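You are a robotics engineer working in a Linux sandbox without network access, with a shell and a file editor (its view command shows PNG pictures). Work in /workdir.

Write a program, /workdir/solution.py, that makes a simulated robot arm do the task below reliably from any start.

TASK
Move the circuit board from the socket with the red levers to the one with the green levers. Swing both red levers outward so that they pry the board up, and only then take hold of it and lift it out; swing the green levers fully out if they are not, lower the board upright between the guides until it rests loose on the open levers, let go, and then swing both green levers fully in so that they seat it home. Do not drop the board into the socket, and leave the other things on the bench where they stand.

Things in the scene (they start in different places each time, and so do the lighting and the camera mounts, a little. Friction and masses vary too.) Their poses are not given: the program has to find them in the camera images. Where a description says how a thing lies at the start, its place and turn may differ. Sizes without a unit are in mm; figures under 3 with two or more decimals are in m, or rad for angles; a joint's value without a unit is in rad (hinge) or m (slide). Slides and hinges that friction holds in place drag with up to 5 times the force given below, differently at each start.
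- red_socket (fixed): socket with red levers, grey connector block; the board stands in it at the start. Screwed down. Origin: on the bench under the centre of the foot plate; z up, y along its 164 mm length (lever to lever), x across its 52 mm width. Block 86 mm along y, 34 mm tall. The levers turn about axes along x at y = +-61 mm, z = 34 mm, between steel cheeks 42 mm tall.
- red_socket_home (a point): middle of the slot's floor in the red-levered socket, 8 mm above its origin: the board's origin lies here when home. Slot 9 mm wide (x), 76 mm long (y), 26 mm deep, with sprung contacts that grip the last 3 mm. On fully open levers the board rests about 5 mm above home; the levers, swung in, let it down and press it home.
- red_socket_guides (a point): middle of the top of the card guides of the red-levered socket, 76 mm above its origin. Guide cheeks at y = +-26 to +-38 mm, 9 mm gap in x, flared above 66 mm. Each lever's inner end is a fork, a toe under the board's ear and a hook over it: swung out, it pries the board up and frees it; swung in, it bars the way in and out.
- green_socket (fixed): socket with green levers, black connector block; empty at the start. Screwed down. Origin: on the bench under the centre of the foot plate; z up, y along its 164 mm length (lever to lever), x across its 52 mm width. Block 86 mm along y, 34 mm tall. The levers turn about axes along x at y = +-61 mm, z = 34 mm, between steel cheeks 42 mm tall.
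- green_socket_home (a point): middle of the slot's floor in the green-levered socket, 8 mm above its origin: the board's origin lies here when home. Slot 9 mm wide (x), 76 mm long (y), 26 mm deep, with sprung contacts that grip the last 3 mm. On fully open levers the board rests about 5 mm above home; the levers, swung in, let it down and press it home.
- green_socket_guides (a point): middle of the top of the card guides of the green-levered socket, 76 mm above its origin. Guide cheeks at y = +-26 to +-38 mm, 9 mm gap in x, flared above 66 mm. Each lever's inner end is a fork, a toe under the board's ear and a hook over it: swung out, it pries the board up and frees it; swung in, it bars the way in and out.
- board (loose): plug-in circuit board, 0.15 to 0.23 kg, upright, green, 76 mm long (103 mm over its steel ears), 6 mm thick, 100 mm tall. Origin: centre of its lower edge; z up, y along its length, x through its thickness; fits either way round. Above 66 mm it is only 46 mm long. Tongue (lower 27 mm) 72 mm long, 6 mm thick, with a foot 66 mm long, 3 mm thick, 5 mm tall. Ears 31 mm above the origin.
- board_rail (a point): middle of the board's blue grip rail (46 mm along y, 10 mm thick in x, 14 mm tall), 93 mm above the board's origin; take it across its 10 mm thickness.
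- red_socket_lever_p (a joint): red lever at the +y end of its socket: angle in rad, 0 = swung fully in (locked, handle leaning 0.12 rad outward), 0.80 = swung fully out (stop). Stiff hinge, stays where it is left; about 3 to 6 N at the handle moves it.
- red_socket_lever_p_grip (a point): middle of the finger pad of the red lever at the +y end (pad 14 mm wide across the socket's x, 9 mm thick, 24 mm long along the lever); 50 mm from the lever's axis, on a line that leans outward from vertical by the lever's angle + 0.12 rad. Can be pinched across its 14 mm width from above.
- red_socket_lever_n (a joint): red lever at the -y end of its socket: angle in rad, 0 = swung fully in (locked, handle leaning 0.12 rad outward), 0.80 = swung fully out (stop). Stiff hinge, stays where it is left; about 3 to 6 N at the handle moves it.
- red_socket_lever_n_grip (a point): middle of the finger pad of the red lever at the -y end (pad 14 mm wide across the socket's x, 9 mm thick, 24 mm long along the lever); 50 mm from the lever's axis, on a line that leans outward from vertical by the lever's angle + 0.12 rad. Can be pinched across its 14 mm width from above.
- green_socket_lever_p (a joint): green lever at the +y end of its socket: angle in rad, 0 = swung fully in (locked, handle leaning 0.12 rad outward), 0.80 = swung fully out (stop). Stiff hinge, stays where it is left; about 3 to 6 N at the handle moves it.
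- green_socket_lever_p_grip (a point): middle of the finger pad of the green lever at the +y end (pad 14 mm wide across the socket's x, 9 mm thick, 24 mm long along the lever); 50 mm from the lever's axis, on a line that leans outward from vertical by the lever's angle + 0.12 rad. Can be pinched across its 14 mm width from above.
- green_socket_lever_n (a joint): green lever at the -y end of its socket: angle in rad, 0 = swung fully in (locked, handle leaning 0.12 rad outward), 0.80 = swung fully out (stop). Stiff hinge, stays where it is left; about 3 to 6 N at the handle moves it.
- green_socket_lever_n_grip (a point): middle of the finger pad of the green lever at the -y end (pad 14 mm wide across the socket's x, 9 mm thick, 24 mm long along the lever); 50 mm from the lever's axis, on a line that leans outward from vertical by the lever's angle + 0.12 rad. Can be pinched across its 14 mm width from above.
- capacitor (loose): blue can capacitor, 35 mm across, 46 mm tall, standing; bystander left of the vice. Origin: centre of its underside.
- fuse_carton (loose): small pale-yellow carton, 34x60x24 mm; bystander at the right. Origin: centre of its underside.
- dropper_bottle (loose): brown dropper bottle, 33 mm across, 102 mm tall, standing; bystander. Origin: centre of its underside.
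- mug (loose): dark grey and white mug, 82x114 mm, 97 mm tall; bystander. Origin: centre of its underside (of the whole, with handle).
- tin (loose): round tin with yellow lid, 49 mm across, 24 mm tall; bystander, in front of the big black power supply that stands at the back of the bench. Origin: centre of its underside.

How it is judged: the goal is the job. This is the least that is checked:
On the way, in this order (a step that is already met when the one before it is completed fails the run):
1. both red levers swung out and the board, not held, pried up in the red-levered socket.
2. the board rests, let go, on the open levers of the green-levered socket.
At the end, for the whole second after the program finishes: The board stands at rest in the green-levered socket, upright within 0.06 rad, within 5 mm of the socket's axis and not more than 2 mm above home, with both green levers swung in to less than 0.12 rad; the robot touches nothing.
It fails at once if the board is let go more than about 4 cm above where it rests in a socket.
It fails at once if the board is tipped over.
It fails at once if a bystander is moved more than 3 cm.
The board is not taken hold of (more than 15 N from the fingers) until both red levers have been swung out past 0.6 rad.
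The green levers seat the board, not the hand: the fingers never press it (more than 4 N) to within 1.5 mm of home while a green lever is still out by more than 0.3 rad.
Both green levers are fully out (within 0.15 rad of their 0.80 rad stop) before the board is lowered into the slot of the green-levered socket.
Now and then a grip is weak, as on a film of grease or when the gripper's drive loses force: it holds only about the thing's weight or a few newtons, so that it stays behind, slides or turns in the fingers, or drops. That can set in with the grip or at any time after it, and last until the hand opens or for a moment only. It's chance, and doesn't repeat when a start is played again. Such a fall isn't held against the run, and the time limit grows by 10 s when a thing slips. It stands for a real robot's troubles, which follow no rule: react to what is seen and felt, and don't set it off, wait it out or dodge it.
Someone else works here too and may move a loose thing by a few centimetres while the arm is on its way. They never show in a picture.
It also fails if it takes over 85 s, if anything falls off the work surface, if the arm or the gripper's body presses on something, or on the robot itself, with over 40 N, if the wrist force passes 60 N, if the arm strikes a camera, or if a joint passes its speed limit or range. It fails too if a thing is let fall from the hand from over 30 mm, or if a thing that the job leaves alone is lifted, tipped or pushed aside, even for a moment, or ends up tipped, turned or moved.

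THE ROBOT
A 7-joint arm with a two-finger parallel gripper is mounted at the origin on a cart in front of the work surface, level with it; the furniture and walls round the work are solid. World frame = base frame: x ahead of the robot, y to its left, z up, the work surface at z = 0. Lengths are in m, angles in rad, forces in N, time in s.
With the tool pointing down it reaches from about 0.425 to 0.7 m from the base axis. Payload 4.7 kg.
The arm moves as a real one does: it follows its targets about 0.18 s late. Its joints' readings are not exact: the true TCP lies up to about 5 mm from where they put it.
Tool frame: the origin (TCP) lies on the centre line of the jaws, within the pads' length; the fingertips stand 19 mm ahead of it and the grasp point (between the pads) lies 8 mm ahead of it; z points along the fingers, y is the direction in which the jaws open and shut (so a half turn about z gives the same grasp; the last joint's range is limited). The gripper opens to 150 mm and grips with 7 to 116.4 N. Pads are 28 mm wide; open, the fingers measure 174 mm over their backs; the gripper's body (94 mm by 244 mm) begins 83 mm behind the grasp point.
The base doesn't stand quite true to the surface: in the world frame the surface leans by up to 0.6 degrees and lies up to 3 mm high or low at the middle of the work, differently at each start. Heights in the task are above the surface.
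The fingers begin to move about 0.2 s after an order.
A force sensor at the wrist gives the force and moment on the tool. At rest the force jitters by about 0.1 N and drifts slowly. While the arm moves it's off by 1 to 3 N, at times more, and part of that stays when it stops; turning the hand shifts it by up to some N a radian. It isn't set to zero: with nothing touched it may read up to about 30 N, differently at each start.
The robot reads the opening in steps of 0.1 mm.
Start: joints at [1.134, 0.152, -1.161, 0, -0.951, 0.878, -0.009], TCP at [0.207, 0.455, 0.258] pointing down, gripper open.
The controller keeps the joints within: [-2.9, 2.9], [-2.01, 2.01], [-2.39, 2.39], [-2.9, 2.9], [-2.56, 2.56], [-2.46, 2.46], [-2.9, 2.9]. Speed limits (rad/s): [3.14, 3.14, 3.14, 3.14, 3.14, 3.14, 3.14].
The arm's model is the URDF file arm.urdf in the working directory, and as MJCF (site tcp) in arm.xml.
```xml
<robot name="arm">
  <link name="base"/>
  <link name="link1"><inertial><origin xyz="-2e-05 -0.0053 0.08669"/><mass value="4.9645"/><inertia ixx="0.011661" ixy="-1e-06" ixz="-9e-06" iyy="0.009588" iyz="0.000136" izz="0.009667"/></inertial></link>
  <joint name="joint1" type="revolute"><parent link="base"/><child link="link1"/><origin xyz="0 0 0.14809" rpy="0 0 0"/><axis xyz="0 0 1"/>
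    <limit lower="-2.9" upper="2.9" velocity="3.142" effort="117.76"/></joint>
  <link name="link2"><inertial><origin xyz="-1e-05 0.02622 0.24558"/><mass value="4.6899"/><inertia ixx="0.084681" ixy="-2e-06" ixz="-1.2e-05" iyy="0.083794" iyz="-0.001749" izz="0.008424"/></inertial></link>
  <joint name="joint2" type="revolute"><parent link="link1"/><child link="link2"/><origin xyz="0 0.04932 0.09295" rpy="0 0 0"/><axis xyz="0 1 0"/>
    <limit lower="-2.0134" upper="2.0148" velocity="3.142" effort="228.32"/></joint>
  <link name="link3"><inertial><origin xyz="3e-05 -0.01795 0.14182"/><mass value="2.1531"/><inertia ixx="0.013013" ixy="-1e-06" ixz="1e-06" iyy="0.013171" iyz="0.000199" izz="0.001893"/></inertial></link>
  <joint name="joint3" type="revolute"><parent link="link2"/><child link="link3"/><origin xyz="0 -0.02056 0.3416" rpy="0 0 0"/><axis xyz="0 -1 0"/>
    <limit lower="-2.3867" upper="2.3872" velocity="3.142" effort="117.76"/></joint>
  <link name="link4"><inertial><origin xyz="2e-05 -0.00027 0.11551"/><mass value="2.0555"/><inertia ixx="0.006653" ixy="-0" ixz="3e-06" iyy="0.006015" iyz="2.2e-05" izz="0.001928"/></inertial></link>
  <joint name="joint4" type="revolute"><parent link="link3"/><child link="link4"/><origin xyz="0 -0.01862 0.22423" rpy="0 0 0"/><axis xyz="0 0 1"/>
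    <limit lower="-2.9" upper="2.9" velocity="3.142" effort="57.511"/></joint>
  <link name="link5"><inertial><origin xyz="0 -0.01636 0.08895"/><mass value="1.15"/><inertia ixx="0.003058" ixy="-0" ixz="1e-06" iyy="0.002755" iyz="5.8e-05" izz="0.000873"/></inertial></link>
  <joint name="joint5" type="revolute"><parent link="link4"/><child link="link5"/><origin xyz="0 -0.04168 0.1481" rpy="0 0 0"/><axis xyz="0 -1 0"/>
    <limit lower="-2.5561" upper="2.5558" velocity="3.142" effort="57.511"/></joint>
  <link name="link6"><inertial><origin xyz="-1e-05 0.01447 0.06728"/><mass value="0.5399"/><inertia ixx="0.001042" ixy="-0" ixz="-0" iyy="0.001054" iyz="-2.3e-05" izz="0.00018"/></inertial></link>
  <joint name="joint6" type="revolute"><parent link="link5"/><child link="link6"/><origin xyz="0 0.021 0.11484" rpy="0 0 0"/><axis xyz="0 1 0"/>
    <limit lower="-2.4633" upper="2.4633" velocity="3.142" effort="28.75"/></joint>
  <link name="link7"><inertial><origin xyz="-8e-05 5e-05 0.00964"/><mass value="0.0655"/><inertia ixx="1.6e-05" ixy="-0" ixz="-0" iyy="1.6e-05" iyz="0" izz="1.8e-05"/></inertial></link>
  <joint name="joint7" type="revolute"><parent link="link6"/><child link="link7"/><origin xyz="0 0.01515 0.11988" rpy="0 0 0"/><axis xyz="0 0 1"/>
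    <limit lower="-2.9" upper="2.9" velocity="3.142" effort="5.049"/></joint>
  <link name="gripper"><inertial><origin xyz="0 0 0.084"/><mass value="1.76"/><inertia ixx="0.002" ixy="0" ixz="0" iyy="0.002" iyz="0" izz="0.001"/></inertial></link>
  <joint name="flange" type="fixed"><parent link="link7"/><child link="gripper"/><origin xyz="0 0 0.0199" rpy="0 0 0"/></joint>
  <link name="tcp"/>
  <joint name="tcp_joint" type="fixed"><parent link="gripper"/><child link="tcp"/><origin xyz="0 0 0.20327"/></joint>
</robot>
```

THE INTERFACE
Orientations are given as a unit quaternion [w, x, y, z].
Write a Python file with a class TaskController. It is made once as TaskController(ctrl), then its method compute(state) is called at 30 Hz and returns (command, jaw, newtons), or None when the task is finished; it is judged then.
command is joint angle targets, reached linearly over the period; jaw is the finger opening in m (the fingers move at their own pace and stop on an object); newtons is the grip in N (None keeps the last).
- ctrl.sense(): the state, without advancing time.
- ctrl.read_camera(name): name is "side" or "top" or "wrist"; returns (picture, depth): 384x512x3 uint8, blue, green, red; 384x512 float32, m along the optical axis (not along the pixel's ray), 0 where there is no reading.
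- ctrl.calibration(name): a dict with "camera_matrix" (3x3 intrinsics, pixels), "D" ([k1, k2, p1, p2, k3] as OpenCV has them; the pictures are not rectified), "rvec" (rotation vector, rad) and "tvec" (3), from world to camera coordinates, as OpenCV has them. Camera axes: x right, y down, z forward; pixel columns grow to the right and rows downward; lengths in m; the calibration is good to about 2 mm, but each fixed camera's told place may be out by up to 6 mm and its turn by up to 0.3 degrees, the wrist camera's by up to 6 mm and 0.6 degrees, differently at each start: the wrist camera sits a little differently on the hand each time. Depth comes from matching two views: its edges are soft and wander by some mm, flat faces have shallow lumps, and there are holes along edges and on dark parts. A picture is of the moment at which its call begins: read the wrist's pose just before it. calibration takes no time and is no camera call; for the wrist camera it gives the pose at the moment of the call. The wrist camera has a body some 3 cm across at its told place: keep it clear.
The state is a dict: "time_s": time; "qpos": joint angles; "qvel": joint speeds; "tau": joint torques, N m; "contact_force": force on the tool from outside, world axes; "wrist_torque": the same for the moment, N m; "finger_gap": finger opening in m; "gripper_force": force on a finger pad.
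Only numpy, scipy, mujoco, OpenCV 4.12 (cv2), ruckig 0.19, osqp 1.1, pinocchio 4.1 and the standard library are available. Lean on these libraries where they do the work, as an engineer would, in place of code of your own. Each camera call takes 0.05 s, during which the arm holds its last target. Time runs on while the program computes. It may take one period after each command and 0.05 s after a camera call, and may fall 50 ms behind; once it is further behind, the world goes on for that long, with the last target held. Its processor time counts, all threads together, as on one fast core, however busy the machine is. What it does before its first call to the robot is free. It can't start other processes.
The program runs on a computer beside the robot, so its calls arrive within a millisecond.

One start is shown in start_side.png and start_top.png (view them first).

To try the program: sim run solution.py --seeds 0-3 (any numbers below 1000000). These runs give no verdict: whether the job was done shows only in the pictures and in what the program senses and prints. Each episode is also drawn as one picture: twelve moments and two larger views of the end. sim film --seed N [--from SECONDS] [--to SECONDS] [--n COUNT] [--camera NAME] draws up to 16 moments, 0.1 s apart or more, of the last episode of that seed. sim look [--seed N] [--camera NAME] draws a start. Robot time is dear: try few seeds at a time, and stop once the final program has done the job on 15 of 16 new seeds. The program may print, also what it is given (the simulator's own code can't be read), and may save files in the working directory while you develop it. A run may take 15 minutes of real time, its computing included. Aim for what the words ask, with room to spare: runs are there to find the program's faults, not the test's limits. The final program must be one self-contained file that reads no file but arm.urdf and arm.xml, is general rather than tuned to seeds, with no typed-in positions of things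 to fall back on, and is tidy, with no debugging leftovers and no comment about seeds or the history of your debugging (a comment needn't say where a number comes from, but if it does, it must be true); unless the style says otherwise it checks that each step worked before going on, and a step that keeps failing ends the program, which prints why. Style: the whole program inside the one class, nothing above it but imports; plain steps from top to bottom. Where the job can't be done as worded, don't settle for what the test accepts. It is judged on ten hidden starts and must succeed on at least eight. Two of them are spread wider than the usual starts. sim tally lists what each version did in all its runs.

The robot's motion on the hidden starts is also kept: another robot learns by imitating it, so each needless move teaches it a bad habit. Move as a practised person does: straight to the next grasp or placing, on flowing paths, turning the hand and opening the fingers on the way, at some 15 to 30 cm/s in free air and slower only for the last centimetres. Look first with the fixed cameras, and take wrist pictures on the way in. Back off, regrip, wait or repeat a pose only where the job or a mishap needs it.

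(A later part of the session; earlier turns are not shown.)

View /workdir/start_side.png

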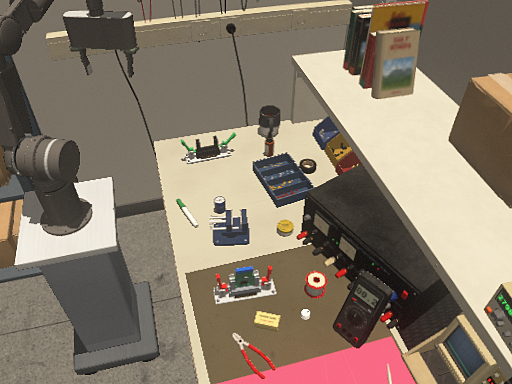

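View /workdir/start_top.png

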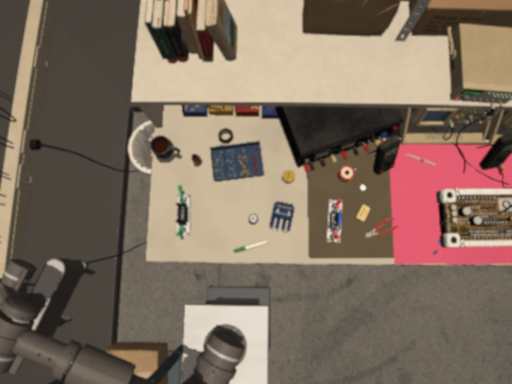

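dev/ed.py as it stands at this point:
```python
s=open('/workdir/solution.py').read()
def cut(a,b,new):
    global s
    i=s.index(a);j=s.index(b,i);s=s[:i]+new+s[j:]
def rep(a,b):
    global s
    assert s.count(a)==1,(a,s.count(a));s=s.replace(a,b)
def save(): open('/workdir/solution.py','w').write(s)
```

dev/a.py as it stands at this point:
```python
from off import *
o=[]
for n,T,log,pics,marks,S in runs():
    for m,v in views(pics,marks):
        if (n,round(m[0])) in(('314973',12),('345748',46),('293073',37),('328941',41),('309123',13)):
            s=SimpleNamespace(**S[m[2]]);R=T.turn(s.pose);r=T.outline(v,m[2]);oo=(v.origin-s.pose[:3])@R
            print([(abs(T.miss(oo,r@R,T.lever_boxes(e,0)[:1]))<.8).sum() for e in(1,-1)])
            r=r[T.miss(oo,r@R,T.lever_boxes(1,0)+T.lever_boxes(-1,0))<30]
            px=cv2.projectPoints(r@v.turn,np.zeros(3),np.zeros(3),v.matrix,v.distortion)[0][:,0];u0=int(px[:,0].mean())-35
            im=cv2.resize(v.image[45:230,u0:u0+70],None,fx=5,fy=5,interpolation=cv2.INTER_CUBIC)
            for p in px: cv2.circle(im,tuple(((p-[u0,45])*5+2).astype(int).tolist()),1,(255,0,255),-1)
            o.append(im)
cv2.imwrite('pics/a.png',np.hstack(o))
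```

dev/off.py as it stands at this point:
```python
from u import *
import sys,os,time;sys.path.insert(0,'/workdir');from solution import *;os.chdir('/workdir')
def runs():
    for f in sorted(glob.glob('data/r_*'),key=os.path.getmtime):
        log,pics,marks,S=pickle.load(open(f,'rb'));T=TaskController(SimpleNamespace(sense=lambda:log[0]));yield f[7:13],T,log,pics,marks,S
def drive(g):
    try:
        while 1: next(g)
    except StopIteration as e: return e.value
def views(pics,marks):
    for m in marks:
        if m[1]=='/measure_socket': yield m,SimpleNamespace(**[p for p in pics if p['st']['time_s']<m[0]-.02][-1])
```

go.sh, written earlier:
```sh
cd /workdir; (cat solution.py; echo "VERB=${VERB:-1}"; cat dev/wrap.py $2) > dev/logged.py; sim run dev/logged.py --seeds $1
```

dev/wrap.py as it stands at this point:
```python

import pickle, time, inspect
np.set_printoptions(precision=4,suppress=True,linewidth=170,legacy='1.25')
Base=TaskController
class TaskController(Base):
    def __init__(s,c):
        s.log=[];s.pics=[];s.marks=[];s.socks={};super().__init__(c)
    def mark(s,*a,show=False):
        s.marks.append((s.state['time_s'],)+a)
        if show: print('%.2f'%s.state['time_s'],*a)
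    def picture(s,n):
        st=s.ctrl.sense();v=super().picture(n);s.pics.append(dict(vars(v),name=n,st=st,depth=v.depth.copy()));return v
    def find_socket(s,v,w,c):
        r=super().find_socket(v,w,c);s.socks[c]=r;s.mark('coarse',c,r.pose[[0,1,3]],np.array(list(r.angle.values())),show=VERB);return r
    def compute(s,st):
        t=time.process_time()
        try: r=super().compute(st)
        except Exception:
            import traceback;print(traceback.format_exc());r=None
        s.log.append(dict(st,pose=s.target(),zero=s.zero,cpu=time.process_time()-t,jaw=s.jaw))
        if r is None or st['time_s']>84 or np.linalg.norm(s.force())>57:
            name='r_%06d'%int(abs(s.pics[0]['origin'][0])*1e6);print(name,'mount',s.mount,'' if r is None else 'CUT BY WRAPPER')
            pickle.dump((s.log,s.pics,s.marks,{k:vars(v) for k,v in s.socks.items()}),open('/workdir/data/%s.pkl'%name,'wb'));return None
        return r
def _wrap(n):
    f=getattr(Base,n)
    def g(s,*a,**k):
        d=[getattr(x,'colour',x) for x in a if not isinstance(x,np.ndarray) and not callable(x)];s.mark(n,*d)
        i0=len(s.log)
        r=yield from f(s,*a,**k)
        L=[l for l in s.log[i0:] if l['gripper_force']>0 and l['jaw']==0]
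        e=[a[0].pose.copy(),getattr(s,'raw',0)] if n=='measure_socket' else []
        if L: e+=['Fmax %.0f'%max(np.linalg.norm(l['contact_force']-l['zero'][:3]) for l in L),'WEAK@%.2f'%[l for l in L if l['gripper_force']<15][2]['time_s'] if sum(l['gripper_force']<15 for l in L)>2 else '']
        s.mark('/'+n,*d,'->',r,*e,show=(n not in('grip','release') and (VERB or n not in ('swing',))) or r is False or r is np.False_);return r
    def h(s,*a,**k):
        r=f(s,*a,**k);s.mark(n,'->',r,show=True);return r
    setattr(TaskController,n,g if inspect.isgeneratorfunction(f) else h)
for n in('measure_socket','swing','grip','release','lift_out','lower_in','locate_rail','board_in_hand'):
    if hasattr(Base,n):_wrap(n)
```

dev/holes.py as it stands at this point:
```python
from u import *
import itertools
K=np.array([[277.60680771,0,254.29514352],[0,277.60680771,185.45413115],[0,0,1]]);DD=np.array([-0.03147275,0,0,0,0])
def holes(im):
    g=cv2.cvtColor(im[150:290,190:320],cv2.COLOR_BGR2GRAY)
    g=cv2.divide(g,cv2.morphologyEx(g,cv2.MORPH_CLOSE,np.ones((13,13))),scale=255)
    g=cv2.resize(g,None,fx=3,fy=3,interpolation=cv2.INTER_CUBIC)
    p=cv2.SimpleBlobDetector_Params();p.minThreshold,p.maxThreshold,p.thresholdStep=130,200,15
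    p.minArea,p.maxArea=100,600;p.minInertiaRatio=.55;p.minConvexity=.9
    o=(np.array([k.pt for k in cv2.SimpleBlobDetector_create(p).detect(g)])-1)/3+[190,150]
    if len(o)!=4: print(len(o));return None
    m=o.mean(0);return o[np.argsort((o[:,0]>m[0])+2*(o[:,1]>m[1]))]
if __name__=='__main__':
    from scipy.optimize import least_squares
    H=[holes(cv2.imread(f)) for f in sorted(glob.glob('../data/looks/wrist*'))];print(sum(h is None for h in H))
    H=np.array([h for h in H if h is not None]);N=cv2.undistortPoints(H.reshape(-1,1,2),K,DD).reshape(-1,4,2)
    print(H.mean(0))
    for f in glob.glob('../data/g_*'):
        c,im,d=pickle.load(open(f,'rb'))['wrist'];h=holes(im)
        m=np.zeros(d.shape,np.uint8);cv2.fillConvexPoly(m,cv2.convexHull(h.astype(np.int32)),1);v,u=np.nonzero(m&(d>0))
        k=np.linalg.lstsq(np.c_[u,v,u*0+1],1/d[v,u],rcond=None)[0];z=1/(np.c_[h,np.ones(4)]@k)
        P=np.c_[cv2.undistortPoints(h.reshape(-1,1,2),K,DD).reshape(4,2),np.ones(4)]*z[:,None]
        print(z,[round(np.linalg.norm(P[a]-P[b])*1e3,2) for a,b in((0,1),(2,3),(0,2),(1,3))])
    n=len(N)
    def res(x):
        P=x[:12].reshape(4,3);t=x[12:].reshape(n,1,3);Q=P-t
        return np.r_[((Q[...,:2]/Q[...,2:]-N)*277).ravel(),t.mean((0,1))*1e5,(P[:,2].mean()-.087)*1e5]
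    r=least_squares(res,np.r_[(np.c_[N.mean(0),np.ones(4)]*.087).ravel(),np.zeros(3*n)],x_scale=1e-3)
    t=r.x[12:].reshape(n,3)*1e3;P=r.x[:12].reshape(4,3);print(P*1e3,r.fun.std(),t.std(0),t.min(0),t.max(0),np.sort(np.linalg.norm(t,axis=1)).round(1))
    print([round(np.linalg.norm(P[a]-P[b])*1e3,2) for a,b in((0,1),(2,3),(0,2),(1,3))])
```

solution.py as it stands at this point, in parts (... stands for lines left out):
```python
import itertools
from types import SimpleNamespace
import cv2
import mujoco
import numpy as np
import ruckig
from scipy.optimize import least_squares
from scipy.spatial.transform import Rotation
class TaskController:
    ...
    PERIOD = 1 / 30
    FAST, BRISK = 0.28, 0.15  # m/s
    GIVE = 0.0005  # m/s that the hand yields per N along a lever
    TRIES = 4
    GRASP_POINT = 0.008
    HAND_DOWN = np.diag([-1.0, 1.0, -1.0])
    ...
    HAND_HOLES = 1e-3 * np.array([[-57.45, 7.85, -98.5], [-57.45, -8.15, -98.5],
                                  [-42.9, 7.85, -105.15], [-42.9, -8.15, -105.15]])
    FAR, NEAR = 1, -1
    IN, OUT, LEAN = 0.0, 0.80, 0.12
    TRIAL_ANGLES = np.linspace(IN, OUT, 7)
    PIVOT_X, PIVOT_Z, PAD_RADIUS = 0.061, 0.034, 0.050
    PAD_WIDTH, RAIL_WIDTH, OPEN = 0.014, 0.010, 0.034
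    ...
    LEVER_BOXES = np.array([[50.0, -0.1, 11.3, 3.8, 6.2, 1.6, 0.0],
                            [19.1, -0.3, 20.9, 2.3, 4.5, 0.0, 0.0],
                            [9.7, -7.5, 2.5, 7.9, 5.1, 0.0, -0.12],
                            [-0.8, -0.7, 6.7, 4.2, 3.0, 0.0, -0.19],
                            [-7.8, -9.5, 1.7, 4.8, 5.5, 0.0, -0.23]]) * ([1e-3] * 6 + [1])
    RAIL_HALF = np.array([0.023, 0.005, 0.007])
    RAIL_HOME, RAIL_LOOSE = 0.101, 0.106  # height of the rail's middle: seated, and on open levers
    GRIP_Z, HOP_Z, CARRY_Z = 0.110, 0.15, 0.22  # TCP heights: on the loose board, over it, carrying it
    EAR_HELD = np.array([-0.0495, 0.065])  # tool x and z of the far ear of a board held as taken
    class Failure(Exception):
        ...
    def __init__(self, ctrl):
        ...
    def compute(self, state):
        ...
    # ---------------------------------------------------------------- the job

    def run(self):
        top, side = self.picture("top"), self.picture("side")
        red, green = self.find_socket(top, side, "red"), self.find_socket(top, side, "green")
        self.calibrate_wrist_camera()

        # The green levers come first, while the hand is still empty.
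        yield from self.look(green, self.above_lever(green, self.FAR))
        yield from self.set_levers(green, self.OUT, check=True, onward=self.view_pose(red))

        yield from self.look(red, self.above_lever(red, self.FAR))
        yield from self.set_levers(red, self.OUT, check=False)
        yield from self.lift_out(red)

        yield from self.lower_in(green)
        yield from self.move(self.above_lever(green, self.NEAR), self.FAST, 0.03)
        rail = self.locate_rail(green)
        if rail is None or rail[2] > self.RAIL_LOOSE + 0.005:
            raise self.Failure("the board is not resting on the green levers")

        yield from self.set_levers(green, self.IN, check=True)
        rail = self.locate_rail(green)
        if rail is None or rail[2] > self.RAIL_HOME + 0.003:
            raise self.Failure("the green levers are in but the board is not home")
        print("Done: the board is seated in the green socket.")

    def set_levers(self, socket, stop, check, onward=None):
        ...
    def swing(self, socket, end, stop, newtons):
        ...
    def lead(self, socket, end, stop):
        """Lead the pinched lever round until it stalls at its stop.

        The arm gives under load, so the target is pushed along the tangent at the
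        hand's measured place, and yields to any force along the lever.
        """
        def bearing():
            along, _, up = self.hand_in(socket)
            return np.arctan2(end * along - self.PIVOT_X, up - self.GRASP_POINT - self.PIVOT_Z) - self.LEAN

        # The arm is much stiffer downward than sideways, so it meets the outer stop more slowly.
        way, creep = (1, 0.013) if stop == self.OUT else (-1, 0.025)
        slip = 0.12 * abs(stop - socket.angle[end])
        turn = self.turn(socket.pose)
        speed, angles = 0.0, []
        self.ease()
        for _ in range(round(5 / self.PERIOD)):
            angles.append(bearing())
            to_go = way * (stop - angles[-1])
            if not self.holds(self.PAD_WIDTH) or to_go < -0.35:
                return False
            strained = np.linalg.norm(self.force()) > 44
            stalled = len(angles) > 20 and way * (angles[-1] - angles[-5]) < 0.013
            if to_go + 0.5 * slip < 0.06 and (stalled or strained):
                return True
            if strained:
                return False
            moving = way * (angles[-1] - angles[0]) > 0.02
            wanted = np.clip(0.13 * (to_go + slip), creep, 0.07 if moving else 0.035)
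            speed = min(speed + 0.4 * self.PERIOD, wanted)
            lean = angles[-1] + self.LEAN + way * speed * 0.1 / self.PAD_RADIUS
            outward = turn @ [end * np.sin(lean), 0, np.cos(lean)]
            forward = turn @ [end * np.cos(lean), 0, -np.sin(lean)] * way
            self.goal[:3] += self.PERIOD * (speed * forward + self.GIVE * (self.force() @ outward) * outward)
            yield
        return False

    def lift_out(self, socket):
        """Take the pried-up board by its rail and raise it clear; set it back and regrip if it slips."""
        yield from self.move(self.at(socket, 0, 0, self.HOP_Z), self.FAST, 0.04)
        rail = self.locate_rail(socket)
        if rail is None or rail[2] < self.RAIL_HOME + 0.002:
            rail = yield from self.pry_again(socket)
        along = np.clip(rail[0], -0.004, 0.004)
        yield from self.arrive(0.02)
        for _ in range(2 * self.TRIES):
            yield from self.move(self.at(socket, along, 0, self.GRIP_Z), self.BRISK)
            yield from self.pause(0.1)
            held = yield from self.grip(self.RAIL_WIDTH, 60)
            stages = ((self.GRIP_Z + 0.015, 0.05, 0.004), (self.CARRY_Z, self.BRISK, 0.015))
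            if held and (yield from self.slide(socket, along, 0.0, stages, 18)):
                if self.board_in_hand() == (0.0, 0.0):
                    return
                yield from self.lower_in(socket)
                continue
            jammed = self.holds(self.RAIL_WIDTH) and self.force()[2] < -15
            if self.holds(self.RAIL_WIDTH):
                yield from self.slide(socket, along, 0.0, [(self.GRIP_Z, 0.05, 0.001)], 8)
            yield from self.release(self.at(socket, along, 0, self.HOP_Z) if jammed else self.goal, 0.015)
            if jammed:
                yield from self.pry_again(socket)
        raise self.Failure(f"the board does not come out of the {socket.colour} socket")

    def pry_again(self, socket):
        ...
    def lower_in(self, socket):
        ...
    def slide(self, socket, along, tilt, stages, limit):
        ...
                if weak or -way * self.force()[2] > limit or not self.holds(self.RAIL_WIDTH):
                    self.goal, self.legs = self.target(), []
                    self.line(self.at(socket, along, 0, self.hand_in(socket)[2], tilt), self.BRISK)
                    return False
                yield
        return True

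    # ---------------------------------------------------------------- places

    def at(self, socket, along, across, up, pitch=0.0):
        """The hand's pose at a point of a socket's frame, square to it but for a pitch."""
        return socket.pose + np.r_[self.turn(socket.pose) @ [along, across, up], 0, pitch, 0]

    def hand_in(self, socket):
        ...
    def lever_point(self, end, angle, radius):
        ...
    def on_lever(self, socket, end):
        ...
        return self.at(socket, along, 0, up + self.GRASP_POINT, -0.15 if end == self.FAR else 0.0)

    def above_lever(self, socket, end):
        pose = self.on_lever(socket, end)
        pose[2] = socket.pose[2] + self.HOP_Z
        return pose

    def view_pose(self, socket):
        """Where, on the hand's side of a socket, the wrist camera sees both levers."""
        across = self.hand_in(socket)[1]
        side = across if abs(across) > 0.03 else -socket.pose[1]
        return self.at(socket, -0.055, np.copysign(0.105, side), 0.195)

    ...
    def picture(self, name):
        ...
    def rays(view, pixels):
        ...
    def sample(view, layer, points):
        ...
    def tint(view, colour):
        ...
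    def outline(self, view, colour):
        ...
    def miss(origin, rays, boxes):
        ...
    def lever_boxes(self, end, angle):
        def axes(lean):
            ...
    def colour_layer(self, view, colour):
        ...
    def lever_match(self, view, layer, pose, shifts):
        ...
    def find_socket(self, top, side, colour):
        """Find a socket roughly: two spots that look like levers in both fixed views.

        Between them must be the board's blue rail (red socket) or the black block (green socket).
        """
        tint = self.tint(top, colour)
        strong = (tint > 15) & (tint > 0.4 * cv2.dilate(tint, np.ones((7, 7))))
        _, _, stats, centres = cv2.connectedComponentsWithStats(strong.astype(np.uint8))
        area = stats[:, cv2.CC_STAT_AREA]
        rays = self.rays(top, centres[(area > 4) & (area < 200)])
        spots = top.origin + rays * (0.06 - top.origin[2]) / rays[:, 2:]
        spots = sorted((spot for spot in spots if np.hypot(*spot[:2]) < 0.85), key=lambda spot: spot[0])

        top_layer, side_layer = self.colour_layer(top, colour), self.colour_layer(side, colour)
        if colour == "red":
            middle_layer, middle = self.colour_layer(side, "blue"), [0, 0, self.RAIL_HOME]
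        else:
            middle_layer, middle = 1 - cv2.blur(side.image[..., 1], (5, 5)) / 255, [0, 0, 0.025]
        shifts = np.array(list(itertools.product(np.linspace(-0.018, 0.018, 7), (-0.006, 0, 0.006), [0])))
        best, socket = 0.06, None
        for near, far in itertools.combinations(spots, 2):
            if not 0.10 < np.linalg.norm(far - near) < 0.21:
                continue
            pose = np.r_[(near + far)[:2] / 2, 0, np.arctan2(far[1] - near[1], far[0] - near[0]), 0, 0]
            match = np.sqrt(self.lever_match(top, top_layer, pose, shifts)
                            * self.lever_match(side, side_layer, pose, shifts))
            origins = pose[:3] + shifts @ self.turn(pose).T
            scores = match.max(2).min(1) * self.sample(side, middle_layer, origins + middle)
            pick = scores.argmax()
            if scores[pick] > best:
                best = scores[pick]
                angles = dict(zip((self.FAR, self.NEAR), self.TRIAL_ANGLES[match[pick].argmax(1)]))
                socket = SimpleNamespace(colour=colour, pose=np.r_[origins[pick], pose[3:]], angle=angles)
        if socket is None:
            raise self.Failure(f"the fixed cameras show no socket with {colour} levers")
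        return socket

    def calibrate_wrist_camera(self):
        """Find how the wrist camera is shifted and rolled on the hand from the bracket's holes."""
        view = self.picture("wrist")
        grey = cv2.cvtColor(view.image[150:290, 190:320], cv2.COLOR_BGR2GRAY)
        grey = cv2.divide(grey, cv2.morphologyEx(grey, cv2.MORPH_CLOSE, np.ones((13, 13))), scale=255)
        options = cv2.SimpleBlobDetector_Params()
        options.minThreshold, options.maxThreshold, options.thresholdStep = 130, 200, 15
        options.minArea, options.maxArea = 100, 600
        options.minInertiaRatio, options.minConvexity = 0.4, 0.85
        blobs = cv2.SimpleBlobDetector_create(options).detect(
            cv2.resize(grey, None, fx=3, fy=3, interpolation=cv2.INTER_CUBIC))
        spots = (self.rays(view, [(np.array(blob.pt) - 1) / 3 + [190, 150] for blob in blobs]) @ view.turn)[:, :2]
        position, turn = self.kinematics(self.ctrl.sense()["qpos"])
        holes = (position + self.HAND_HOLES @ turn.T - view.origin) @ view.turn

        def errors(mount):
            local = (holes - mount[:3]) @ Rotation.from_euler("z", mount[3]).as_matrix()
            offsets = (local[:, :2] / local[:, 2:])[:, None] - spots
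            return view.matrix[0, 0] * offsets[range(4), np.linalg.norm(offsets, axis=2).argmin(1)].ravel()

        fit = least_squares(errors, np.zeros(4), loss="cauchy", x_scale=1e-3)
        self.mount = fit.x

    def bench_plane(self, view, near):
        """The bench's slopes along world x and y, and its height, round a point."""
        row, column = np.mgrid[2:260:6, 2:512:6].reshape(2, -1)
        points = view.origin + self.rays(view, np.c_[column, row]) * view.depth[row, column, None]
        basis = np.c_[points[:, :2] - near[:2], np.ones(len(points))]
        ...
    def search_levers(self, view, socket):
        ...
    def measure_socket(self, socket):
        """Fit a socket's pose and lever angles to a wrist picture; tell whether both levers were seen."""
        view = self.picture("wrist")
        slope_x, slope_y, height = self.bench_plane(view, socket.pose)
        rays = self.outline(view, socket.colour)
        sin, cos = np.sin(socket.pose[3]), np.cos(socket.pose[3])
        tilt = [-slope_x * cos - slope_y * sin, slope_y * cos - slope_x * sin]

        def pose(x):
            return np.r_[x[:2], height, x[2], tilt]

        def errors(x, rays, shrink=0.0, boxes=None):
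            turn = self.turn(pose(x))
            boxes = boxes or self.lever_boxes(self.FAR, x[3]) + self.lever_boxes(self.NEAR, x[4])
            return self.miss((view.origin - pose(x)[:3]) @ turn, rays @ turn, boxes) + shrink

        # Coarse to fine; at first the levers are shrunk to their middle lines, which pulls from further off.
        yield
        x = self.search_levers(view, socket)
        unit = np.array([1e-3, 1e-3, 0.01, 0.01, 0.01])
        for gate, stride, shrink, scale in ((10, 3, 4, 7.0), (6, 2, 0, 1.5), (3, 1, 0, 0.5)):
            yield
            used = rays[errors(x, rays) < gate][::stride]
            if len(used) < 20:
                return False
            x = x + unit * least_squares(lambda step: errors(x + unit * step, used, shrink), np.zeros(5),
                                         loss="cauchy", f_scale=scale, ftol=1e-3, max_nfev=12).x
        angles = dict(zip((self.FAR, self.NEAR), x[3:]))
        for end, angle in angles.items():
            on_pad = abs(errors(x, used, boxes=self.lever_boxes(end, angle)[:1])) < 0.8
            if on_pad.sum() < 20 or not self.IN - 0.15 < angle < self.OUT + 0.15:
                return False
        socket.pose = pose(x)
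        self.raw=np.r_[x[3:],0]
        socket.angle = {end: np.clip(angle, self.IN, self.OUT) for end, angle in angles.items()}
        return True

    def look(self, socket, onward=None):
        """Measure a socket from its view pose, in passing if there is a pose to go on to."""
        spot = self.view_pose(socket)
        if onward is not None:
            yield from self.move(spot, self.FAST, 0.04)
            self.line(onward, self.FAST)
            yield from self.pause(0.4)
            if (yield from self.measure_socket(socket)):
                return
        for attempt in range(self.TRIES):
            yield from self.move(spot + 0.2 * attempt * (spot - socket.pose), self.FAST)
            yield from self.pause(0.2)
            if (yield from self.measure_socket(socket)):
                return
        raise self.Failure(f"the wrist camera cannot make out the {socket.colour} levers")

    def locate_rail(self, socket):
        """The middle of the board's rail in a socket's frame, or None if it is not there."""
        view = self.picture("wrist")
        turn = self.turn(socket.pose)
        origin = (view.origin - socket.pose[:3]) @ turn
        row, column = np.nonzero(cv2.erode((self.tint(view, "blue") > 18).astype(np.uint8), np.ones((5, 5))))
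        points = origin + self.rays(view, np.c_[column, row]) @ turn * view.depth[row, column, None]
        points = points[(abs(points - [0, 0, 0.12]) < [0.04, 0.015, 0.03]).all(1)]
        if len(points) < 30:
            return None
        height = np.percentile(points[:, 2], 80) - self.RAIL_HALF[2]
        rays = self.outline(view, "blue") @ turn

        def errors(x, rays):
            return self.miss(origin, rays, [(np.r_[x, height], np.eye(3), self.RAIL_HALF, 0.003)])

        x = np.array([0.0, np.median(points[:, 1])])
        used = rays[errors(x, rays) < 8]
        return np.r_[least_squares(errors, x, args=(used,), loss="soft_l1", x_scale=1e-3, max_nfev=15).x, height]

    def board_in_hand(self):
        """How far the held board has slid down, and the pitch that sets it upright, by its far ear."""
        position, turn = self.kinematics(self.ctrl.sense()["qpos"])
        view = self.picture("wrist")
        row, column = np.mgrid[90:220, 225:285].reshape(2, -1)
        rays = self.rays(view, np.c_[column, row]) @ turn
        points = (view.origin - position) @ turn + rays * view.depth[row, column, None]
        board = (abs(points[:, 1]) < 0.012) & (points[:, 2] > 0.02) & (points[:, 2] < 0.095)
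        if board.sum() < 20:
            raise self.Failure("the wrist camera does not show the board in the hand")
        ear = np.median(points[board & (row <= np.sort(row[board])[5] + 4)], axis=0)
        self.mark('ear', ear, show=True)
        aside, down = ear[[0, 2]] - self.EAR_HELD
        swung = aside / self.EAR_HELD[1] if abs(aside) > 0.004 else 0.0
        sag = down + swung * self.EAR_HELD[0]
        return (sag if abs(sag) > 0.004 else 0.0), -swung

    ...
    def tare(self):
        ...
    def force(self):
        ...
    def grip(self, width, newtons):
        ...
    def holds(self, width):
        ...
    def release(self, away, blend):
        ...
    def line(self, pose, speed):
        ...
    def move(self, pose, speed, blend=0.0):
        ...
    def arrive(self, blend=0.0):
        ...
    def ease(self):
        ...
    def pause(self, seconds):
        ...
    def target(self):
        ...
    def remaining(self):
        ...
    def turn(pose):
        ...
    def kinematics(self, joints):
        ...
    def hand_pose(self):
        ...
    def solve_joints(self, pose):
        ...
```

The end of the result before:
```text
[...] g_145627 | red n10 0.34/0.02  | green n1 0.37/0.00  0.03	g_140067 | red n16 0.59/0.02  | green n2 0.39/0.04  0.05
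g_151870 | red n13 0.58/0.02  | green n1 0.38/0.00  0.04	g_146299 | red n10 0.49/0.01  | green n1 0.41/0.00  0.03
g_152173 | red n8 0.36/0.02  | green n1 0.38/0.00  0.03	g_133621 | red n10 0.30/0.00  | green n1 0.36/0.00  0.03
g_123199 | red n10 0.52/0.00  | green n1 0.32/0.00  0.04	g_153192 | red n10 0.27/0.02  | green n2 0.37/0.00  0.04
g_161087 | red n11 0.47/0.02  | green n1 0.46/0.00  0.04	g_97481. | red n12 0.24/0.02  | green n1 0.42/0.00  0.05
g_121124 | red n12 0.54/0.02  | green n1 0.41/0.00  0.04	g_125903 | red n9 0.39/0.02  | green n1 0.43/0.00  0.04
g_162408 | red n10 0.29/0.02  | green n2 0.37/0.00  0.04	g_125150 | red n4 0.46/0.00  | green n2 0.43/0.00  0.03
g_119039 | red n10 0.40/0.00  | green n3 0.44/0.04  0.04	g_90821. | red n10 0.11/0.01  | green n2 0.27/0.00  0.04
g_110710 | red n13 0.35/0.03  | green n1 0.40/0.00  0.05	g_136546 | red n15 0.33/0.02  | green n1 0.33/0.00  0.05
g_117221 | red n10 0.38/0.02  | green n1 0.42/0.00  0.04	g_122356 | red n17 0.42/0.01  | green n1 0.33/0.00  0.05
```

```bash
cd /workdir/dev; python3 - <<'E'
from ed import *
rep("best, socket = 0.06","best, socket = 0.015")
cut("        # The green levers come first","    def swing",'''        # Open the green levers first, while the hand is still empty.
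        yield from self.look(green, self.above_lever(green, self.FAR))
        yield from self.set_levers(green, self.OUT, check=True, onward=self.view_pose(red))

        # Pry the board up and move it across.
        yield from self.look(red, self.above_lever(red, self.FAR))
        seated = self.locate_rail(red, red.view)
        yield from self.set_levers(red, self.OUT, check=False)
        yield from self.lift_out(red, seated[2])
        yield from self.lower_in(green)

        # Seat it.
        yield from self.move(self.above_lever(green, self.NEAR), self.FAST, 0.03)
        if self.locate_rail(green, self.picture("wrist"))[2] > self.RAIL_LOOSE + 0.005:
            raise self.Failure("the board is not resting on the green levers")
        yield from self.set_levers(green, self.IN, check=True)
        if self.locate_rail(green, green.view)[2] > self.RAIL_HOME + 0.0025:
            raise self.Failure("the green levers are in but the board is not home")
        print("Done: the board is seated in the green socket.")

    def set_levers(self, socket, stop, check, onward=None):
        """Bring both levers to a stop. Look on leaving if asked to check, or if a stop was not felt."""
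        ends, slack = ((self.FAR, self.NEAR), 0.09) if stop == self.OUT else ((self.NEAR, self.FAR), 0.06)
        short = [end for end in ends if abs(socket.angle[end] - stop) > 0.04]
        for attempt in range(self.TRIES):
            if not short:
                return
            felt = True
            for end in short:
                felt &= yield from self.swing(socket, end, stop, 25 + 8 * attempt)
            if check or not felt:
                yield from self.look(socket, onward if felt else None)
            short = [end for end in ends if abs(socket.angle[end] - stop) > slack]
        if short:
            raise self.Failure(f"a {socket.colour} lever does not reach its stop")

''')
cut("    def lift_out","    # ---------------------------------------------------------------- places",'''    def lift_out(self, socket, seated_height):
        """Take the pried-up board by its rail and raise it clear; set it back and regrip if it slips."""
        yield from self.move(self.at(socket, 0, 0, self.HOP_Z), self.FAST, 0.04)
        rail = self.locate_rail(socket, self.picture("wrist"))
        if rail[2] < seated_height + 0.002:
            rail = yield from self.free_board(socket)
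        yield from self.arrive(0.02)
        for _ in range(2 * self.TRIES):
            along = np.clip(rail[0], -0.004, 0.004)
            yield from self.move(self.at(socket, along, 0, self.GRIP_Z), self.BRISK)
            yield from self.pause(0.1)
            outcome = "lost"
            if (yield from self.grip(self.RAIL_WIDTH, 60)):
                stages = ((self.GRIP_Z + 0.015, 0.05, 0.004), (self.CARRY_Z, self.BRISK, 0.015))
                outcome = yield from self.slide(socket, along, 0.0, stages, -18)
            if outcome == "free":
                sag, tilt = self.board_in_hand()
                if sag < 0.008 and abs(tilt) < 0.1:
                    return
                yield from self.lower_in(socket)
                continue
            yield from self.set_down(socket, along, 0.0, self.GRIP_Z)
            if outcome == "weak":
                yield from self.release(self.goal, 0.0)
            else:
                yield from self.release(self.at(socket, along, 0, self.HOP_Z), 0.015)
                rail = yield from self.free_board(socket)
        raise self.Failure(f"the board does not come out of the {socket.colour} socket")

    def free_board(self, socket):
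        """After a mishap: look again, finish the levers' swing, come back over the rail and give its place."""
        yield from self.look(socket)
        yield from self.set_levers(socket, self.OUT, check=True)
        rail = self.locate_rail(socket, socket.view)
        yield from self.move(self.at(socket, 0, 0, self.HOP_Z), self.FAST, 0.005)
        return rail

    def lower_in(self, socket):
        """Carry the board over a socket, lower it until it rests on the levers, and let go."""
        for along in (0.0, 0.003, -0.003, 0.0):
            self.line(self.at(socket, along, 0, self.CARRY_Z), self.FAST)
            while self.remaining() > 0.03 and self.holds(self.RAIL_WIDTH):
                yield
            sag, tilt = self.board_in_hand()
            rest = self.GRIP_Z + sag
            yield from self.move(self.at(socket, along, 0, rest + 0.072, tilt), self.BRISK, 0.002)
            self.tare()
            stages = ((rest + 0.026, 0.055, 0.002), (rest + 0.004, 0.03, 0.001), (rest - 0.004, 0.015, 0.0))
            outcome = yield from self.slide(socket, along, tilt, stages, 7)
            allowed = 0.004
            if outcome == "weak":
                # The board may have slid down the pads, so that it lands early.
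                outcome = yield from self.set_down(socket, along, tilt, rest - 0.003)
                allowed = 0.018
            if outcome != "blocked" or self.hand_in(socket)[2] < rest + allowed:
                yield from self.release(self.at(socket, along, 0, self.HOP_Z), 0.02)
                return
            yield from self.move(self.at(socket, along, 0, self.CARRY_Z, tilt), self.BRISK, 0.005)
        raise self.Failure(f"the board does not go down into the {socket.colour} socket")

    def set_down(self, socket, along, tilt, height):
        """Creep down with a board that may have shifted in the fingers."""
        yield from self.arrive()
        return (yield from self.slide(socket, along, tilt, [(height, 0.022, 0.0)], 6, mind_grip=False))

    def slide(self, socket, along, tilt, stages, limit, mind_grip=True):
        """Move the held board up or down a socket's guides, in stages of (height, speed, blend).

        Gives "free", or stops and gives "lost", "blocked" (the upward force has passed
        the signed limit) or "weak" (the grip has lost its force).
        """
        for height, speed, blend in stages:
            self.line(self.at(socket, along, 0, height, tilt), speed)
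            for _ in self.arrive(blend):
                if not self.holds(self.RAIL_WIDTH):
                    outcome = "lost"
                elif self.force()[2] / limit > 1:
                    outcome = "blocked"
                elif mind_grip and self.state["gripper_force"] < 0.5 * self.newtons:
                    outcome = "weak"
                else:
                    yield
                    continue
                self.goal, self.legs = self.target(), []
                if outcome == "blocked":
                    self.ease()
                return outcome
        return "free"

''')
cut("    def view_pose","    # ------",'''    def view_pose(self, socket, onward=None):
        """Where the wrist camera sees both levers: beside the socket, on the side the hand comes from or goes to."""
        side = self.hand_in(socket)[1]
        if abs(side) < 0.03:
            side = -socket.pose[1] if onward is None else onward[1] - socket.pose[1]
        return self.at(socket, -0.055, np.copysign(0.105, side), 0.195)

''')
rep("spot = self.view_pose(socket)","spot = self.view_pose(socket, onward)")
rep("        socket.pose = pose(x)\n        self.raw=np.r_[x[3:],0]\n","        socket.pose, socket.view = pose(x), view\n")
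cut("    def locate_rail","        turn = self.turn(socket.pose)",'''    def locate_rail(self, socket, view):
        """The middle of the board's rail in a socket's frame, from a wrist picture."""
''')
rep("        if len(points) < 30:\n            return None\n","        if len(points) < 30:\n            raise self.Failure(f\"the board is not standing in the {socket.colour} socket\")\n")
rep("        self.mark('ear', ear, show=True)\n","")
rep('''        if board.sum() < 20:
            raise self.Failure("the wrist camera does not show the board in the hand")''','''        if board.sum() < 20 or not self.holds(self.RAIL_WIDTH):
            raise self.Failure("the board has slipped out of the fingers outside the sockets")''')
rep('''        sag = down + swung * self.EAR_HELD[0]
        return (sag if abs(sag) > 0.004 else 0.0), -swung''','''        return down + swung * self.EAR_HELD[0], -swung''')
rep('''        fit = least_squares(errors, np.zeros(4), loss="cauchy", x_scale=1e-3)
        self.mount = fit.x
''','''        if len(spots) < 3:
            return
        fit = least_squares(errors, np.zeros(4), loss="cauchy", x_scale=1e-3)
        if np.sum(abs(fit.fun) < 0.6) >= 6 and np.linalg.norm(fit.x[:3]) < 0.01:
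            self.mount = fit.x
''')
save()
w=open('wrap.py').read().replace("getattr(s,'raw',0)] if","np.array(list(a[0].angle.values()))] if").replace("'lower_in',","'lower_in','slide','free_board',").replace("<15","<20")
open('wrap.py','w').write(w)
E
cat > a.py <<'E'
from off import *
d=pickle.load(open('data/g_110710.pkl','rb'));o=[]
for f in sorted(glob.glob('data/looks/wrist*')):
    im=cv2.imread(f);T=TaskController(SimpleNamespace(sense=lambda:d['st'],calibration=lambda n:d[n][0],read_camera=lambda n:(im,None)));T.calibrate_wrist_camera();o.append(T.mount)
o=np.array(o);print((abs(o).sum(1)==0).sum(),o.mean(0),o.min(0),o.max(0))
E
python3 a.py;  bash go.sh 111-118 | grep -v -e coarse -e drawn -e 'slide.*free'
```

```text
0 [-0.0008  0.0001  0.0013 -0.0004] [-0.0047 -0.0051 -0.0044 -0.01  ] [0.0038 0.0058 0.0066 0.0107]
seed 111: ran (41.98 s)
  peaks (forces smoothed over 0.04 s; joint_speed as a share of its limit): {'wrist_N': 31.79, 'joint_speed': 0.3}
  printed:
    3.60 /measure_socket green -> True [ 0.4335 -0.3744  0.0021  0.3145  0.0004 -0.0077] [0.1624 0.2302]
    7.43 /swing green 1 0.8 25 -> True Fmax 29 
    11.93 /swing green -1 0.8 25 -> True Fmax 25 
    13.12 /measure_socket green -> True [ 0.4333 -0.3743  0.002   0.314   0.001  -0.0083] [0.8    0.7905]
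    14.10 /measure_socket red -> True [ 0.4996  0.0062 -0.0006  0.0966  0.0039  0.0014] [0.0132 0.0139]
    14.10 locate_rail -> [-0.     -0.0004  0.1016]
    17.73 /swing red 1 0.8 25 -> True Fmax 25 
    22.20 /swing red -1 0.8 25 -> True Fmax 25 
    22.73 locate_rail -> [-0.0013 -0.0007  0.1061]
    25.15 board_in_hand -> (0.00026250976866107334, -0.0)
    25.15 /lift_out red 0.10156604935716812 -> None Fmax 4 
    26.77 board_in_hand -> (0.0008096844334080228, -0.0)
    30.18 /lower_in green -> None Fmax 7 
    30.75 locate_rail -> [ 0.0009 -0.0007  0.1055]
    34.60 /swing green -1 0.0 25 -> True Fmax 25 
    39.17 /swing green 1 0.0 25 -> True Fmax 24 
    40.68 /measure_socket green -> True [ 0.4338 -0.3745  0.0019  0.3145 -0.0006 -0.0077] [0. 0.]
    40.68 locate_rail -> [ 0.0005 -0.0008  0.0999]
    Done: the board is seated in the green socket.
    r_343194 mount [-0.0014 -0.0022  0.0012  0.0074] 
seed 112: ran (42.12 s)
  peaks (forces smoothed over 0.04 s; joint_speed as a share of its limit): {'wrist_N': 24.23, 'joint_speed': 0.34}
  printed:
    3.60 /measure_socket green -> True [ 0.4524 -0.3815 -0.0015 -0.177  -0.0037 -0.0092] [0.5934 0.086 ]
    6.80 /swing green 1 0.8 25 -> True Fmax 25 
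    11.10 /swing green -1 0.8 25 -> True Fmax 25 
    12.28 /measure_socket green -> True [ 0.4526 -0.3786 -0.0016 -0.1784 -0.0031 -0.0084] [0.779  0.7961]
    13.93 /measure_socket red -> True [ 0.5657  0.2161 -0.0056 -0.3508  0.0007 -0.004 ] [0.0043 0.003 ]
    13.93 locate_rail -> [-0.0003 -0.0013  0.1015]
    17.57 /swing red 1 0.8 25 -> True Fmax 23 
    21.87 /swing red -1 0.8 25 -> True Fmax 24 
    22.40 locate_rail -> [ 0.0011 -0.0028  0.1062]
    24.82 board_in_hand -> (-0.00010280532799543385, -0.0)
    24.82 /lift_out red 0.10153093624636224 -> None Fmax 5 
    27.23 board_in_hand -> (0.005581122449170972, -0.0)
    30.58 /lower_in green -> None Fmax 7 
    31.15 locate_rail -> [-0.0026 -0.0013  0.105 ]
    34.73 /swing green -1 0.0 25 -> True Fmax 22 
    39.30 /swing green 1 0.0 25 -> True Fmax 20 
    40.82 /measure_socket green -> True [ 0.4516 -0.3799 -0.0017 -0.1779 -0.004  -0.0087] [0. 0.]
    40.82 locate_rail -> [0.0005 0.0006 0.0995]
    Done: the board is seated in the green socket.
    r_305933 mount [-0.0037  0.0005  0.0017  0.0054] 
seed 113: ran (40.98 s)
  peaks (forces smoothed over 0.04 s; joint_speed as a share of its limit): {'wrist_N': 28.84, 'joint_speed': 0.35}
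  printed:
    3.47 /measure_socket green -> True [ 0.4836 -0.3362  0.0024 -0.2422  0.0084 -0.0135] [0.3605 0.517 ]
    6.83 /swing green 1 0.8 25 -> True Fmax 26 
    10.70 /swing green -1 0.8 25 -> True Fmax 18 
    11.88 /measure_socket green -> True [ 0.4839 -0.3364  0.0025 -0.2409  0.0071 -0.0133] [0.7868 0.7862]
    12.97 /measure_socket red -> True [ 0.5255  0.1283  0.0013  0.0674  0.009  -0.0013] [0.009  0.0092]
    12.97 locate_rail -> [-0.0001 -0.0004  0.1013]
    16.93 /swing red 1 0.8 25 -> True Fmax 31 
    21.57 /swing red -1 0.8 25 -> True Fmax 24 
    22.10 locate_rail -> [-0.001  -0.0003  0.1066]
    24.52 board_in_hand -> (0.0002950408858919257, -0.0)
    24.52 /lift_out red 0.10134828746478389 -> None Fmax 6 
    26.43 board_in_hand -> (-0.00010175290094170675, -0.0)
    29.85 /lower_in green -> None Fmax 6 
    30.42 locate_rail -> [ 0.0009 -0.0006  0.1041]
    33.90 /swing green -1 0.0 25 -> True Fmax 17 
    38.17 /swing green 1 0.0 25 -> True Fmax 20 
    39.68 /measure_socket green -> True [ 0.484  -0.3366  0.0024 -0.2428  0.0073 -0.0135] [0. 0.]
    39.68 locate_rail -> [ 0.0005 -0.0011  0.1001]
    Done: the board is seated in the green socket.
    r_348835 mount [-0.0006  0.005   0.0017 -0.0038] 
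seed 114: ran (41.52 s)
  peaks (forces smoothed over 0.04 s; joint_speed as a share of its limit): {'wrist_N': 28.33, 'joint_speed': 0.28}
  printed:
    1.97 /measure_socket green -> True [ 0.5199  0.2101 -0.0056 -0.0042  0.0018 -0.0058] [0.1854 0.335 ]
    5.87 /swing green 1 0.8 25 -> True Fmax 30 
    10.20 /swing green -1 0.8 25 -> True Fmax 23 
    11.38 /measure_socket green -> True [ 0.522   0.2125 -0.0052 -0.0034  0.0014 -0.0034] [0.8 0.8]
    12.97 /measure_socket red -> True [ 0.5241 -0.3735 -0.0002  0.1278 -0.0012 -0.01  ] [0.0044 0.    ]
    12.97 locate_rail -> [-0.0001 -0.0007  0.0991]
    16.70 /swing red 1 0.8 25 -> True Fmax 23 
    21.23 /swing red -1 0.8 25 -> True Fmax 23 
    21.77 locate_rail -> [ 0.0014 -0.0004  0.1049]
    24.18 board_in_hand -> (0.0021768588922997933, -0.0)
    24.18 /lift_out red 0.09906353804286966 -> None Fmax 5 
    26.53 board_in_hand -> (0.0022222901076996704, -0.0)
    29.92 /lower_in green -> None Fmax 5 
    30.48 locate_rail -> [-0.0011 -0.0006  0.1061]
    34.00 /swing green -1 0.0 25 -> True Fmax 18 
    38.70 /swing green 1 0.0 25 -> True Fmax 23 
    40.22 /measure_socket green -> True [ 0.522   0.2123 -0.0052 -0.0031  0.0018 -0.0031] [0.     0.0035]
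    40.22 locate_rail -> [0.0005 0.0004 0.1016]
    Done: the board is seated in the green socket.
    r_314134 mount [-0.0005 -0.0011 -0.0032  0.0019] 
seed 115: ran (42.05 s)
  peaks (forces smoothed over 0.04 s; joint_speed as a share of its limit): {'wrist_N': 25.29, 'joint_speed': 0.43}
  printed:
    2.17 /measure_socket green -> True [ 0.5745  0.2356 -0.0058 -0.0782  0.0052  0.0001] [0.3681 0.5945]
    5.63 /swing green 1 0.8 25 -> True Fmax 25 
    9.70 /swing green -1 0.8 25 -> True Fmax 23 
    10.88 /measure_socket green -> True [ 0.5774  0.2384 -0.0047 -0.0778  0.0048  0.0024] [0.8 0.8]
    12.83 /measure_socket red -> True [ 0.4526 -0.4284 -0.0013  0.2086 -0.0013  0.0011] [0.0073 0.    ]
    12.83 locate_rail -> [-0.0001 -0.0006  0.0993]
    16.67 /swing red 1 0.8 25 -> True Fmax 25 
    21.33 /swing red -1 0.8 25 -> True Fmax 23 
    21.87 locate_rail -> [ 0.0015 -0.0006  0.1058]
    24.32 board_in_hand -> (0.0015506439204207578, -0.0)
    24.32 /lift_out red 0.09931701508145918 -> None Fmax 5 
    27.00 board_in_hand -> (0.0015774149908914792, -0.0)
    29.92 /slide green 0.0 -0.0 ((0.1375774149908915, 0.055, 0.002), (0.11557741499089148, 0.03, 0.001), (0.10757741499089148, 0.015, 0.0)) 7 -> blocked Fmax 8 
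    30.35 /lower_in green -> None Fmax 8 
    30.92 locate_rail -> [-0.0013 -0.0007  0.1063]
    34.60 /swing green -1 0.0 25 -> True Fmax 22 WEAK@32.13
    39.23 /swing green 1 0.0 25 -> True Fmax 22 
    40.75 /measure_socket green -> True [ 0.5772  0.2382 -0.0049 -0.0783  0.0049  0.0022] [0.007  0.0093]
    40.75 locate_rail -> [ 0.0005 -0.0003  0.1023]
    Done: the board is seated in the green socket.
    r_324219 mount [-0.0006  0.0037 -0.0048 -0.0004] 
seed 116: ran (42.08 s)
  peaks (forces smoothed over 0.04 s; joint_speed as a share of its limit): {'wrist_N': 33.55, 'joint_speed': 0.33}
  printed:
    3.70 /measure_socket green -> True [ 0.4714 -0.4118  0.0016  0.0213 -0.0046  0.0014] [0.6877 0.439 ]
    6.87 /swing green 1 0.8 25 -> True Fmax 34 
    10.57 /swing green -1 0.8 25 -> True Fmax 21 
    11.75 /measure_socket green -> True [ 0.4707 -0.4098  0.0016  0.0208 -0.004   0.0022] [0.7577 0.8   ]
    13.50 /measure_socket red -> True [ 0.5539  0.2161  0.0016  0.3017 -0.0008  0.0063] [0.0065 0.0067]
    13.50 locate_rail -> [-0.0004 -0.0006  0.1014]
    17.43 /swing red 1 0.8 25 -> True Fmax 29 
    22.07 /swing red -1 0.8 25 -> True Fmax 23 
    22.60 locate_rail -> [-0.0008 -0.0016  0.1058]
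    25.02 board_in_hand -> (0.001166202096318708, -0.0)
    25.02 /lift_out red 0.10141488033449975 -> None Fmax 4 
    27.50 board_in_hand -> (0.000596605754587809, -0.0)
    30.92 /lower_in green -> None Fmax 7 
    31.48 locate_rail -> [-0.0012 -0.0011  0.1048]
    34.97 /swing green -1 0.0 25 -> True Fmax 20 
    39.27 /swing green 1 0.0 25 -> True Fmax 16 
    40.78 /measure_socket green -> True [ 0.4699 -0.4111  0.0016  0.0192 -0.0038  0.0015] [0. 0.]
    40.78 locate_rail -> [0.0002 0.0004 0.0994]
    Done: the board is seated in the green socket.
    r_333080 mount [ 0.0023  0.0048  0.0006 -0.0072] 
seed 117: ran (43.48 s)
  peaks (forces smoothed over 0.04 s; joint_speed as a share of its limit): {'wrist_N': 33.88, 'joint_speed': 0.28}
  printed:
    3.63 /measure_socket green -> True [ 0.4331 -0.4052 -0.0003 -0.0878  0.0034  0.0016] [0.2219 0.1109]
    7.17 /swing green 1 0.8 25 -> True Fmax 25 
    11.47 /swing green -1 0.8 25 -> True Fmax 30 
    12.65 /measure_socket green -> True [ 0.4329 -0.405  -0.0003 -0.0874  0.0028  0.0014] [0.7746 0.7729]
    14.40 /measure_socket red -> True [ 0.4244  0.2235  0.0016 -0.1078  0.0098  0.0035] [0.0051 0.002 ]
    14.40 locate_rail -> [-0.0002 -0.0003  0.1012]
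    18.23 /swing red 1 0.8 25 -> True Fmax 31 
    23.00 /swing red -1 0.8 25 -> True Fmax 33 
    23.57 locate_rail -> [-0.0003  0.0001  0.1064]
    25.98 board_in_hand -> (-0.00019044843435991887, -0.0)
    25.98 /lift_out red 0.10121178342404957 -> None Fmax 6 
    28.47 board_in_hand -> (0.0006377303943722601, -0.0)
    31.88 /lower_in green -> None Fmax 5 
    32.45 locate_rail -> [ 0.0011 -0.0007  0.104 ]
    36.30 /swing green -1 0.0 25 -> True Fmax 29 
    40.67 /swing green 1 0.0 25 -> True Fmax 18 
    42.18 /measure_socket green -> True [ 0.433  -0.4054 -0.0003 -0.0874  0.0024  0.0012] [0. 0.]
    42.18 locate_rail -> [ 0.0003 -0.0011  0.0991]
    Done: the board is seated in the green socket.
    r_343446 mount [-0.0005  0.0037 -0.0035 -0.0026] 
seed 118: ran (40.35 s)
  peaks (forces smoothed over 0.04 s; joint_speed as a share of its limit): {'wrist_N': 31.5, 'joint_speed': 0.37}
  printed:
    1.73 /measure_socket green -> True [ 0.4692  0.2436 -0.0002  0.285   0.0126  0.0052] [0.7132 0.664 ]
    5.07 /swing green 1 0.8 25 -> True Fmax 32 
    8.67 /swing green -1 0.8 25 -> True Fmax 20 
    9.85 /measure_socket green -> True [0.4712 0.2465 0.0002 0.2868 0.0122 0.0083] [0.8    0.7991]
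    11.57 /measure_socket red -> True [ 0.4995 -0.4074 -0.0012 -0.2127  0.0123  0.0044] [0.0008 0.    ]
    11.57 locate_rail -> [-0.0001 -0.0003  0.0989]
    15.27 /swing red 1 0.8 25 -> True Fmax 24 
    20.00 /swing red -1 0.8 25 -> True Fmax 24 
    20.57 locate_rail -> [ 0.0019 -0.0003  0.104 ]
    22.98 board_in_hand -> (0.0020164289770693566, -0.0)
    22.98 /lift_out red 0.09885965841237007 -> None Fmax 5 
    25.57 board_in_hand -> (0.0019054362670992975, -0.0)
    28.45 /slide green 0.0 -0.0 ((0.1379054362670993, 0.055, 0.002), (0.1159054362670993, 0.03, 0.001), (0.1079054362670993, 0.015, 0.0)) 7 -> blocked Fmax 9 
    28.88 /lower_in green -> None Fmax 9 
    29.45 locate_rail -> [-0.0009  0.0002  0.1062]
    32.93 /swing green -1 0.0 25 -> True Fmax 17 
    37.53 /swing green 1 0.0 25 -> True Fmax 25 
    39.05 /measure_socket green -> True [0.4713 0.2465 0.0002 0.2876 0.0123 0.0076] [0.     0.0084]
    39.05 locate_rail -> [0.0004 0.0003 0.1016]
    Done: the board is seated in the green socket.
    r_327292 mount [ 0.0012  0.0016 -0.0017 -0.007 ] 
8 run
```

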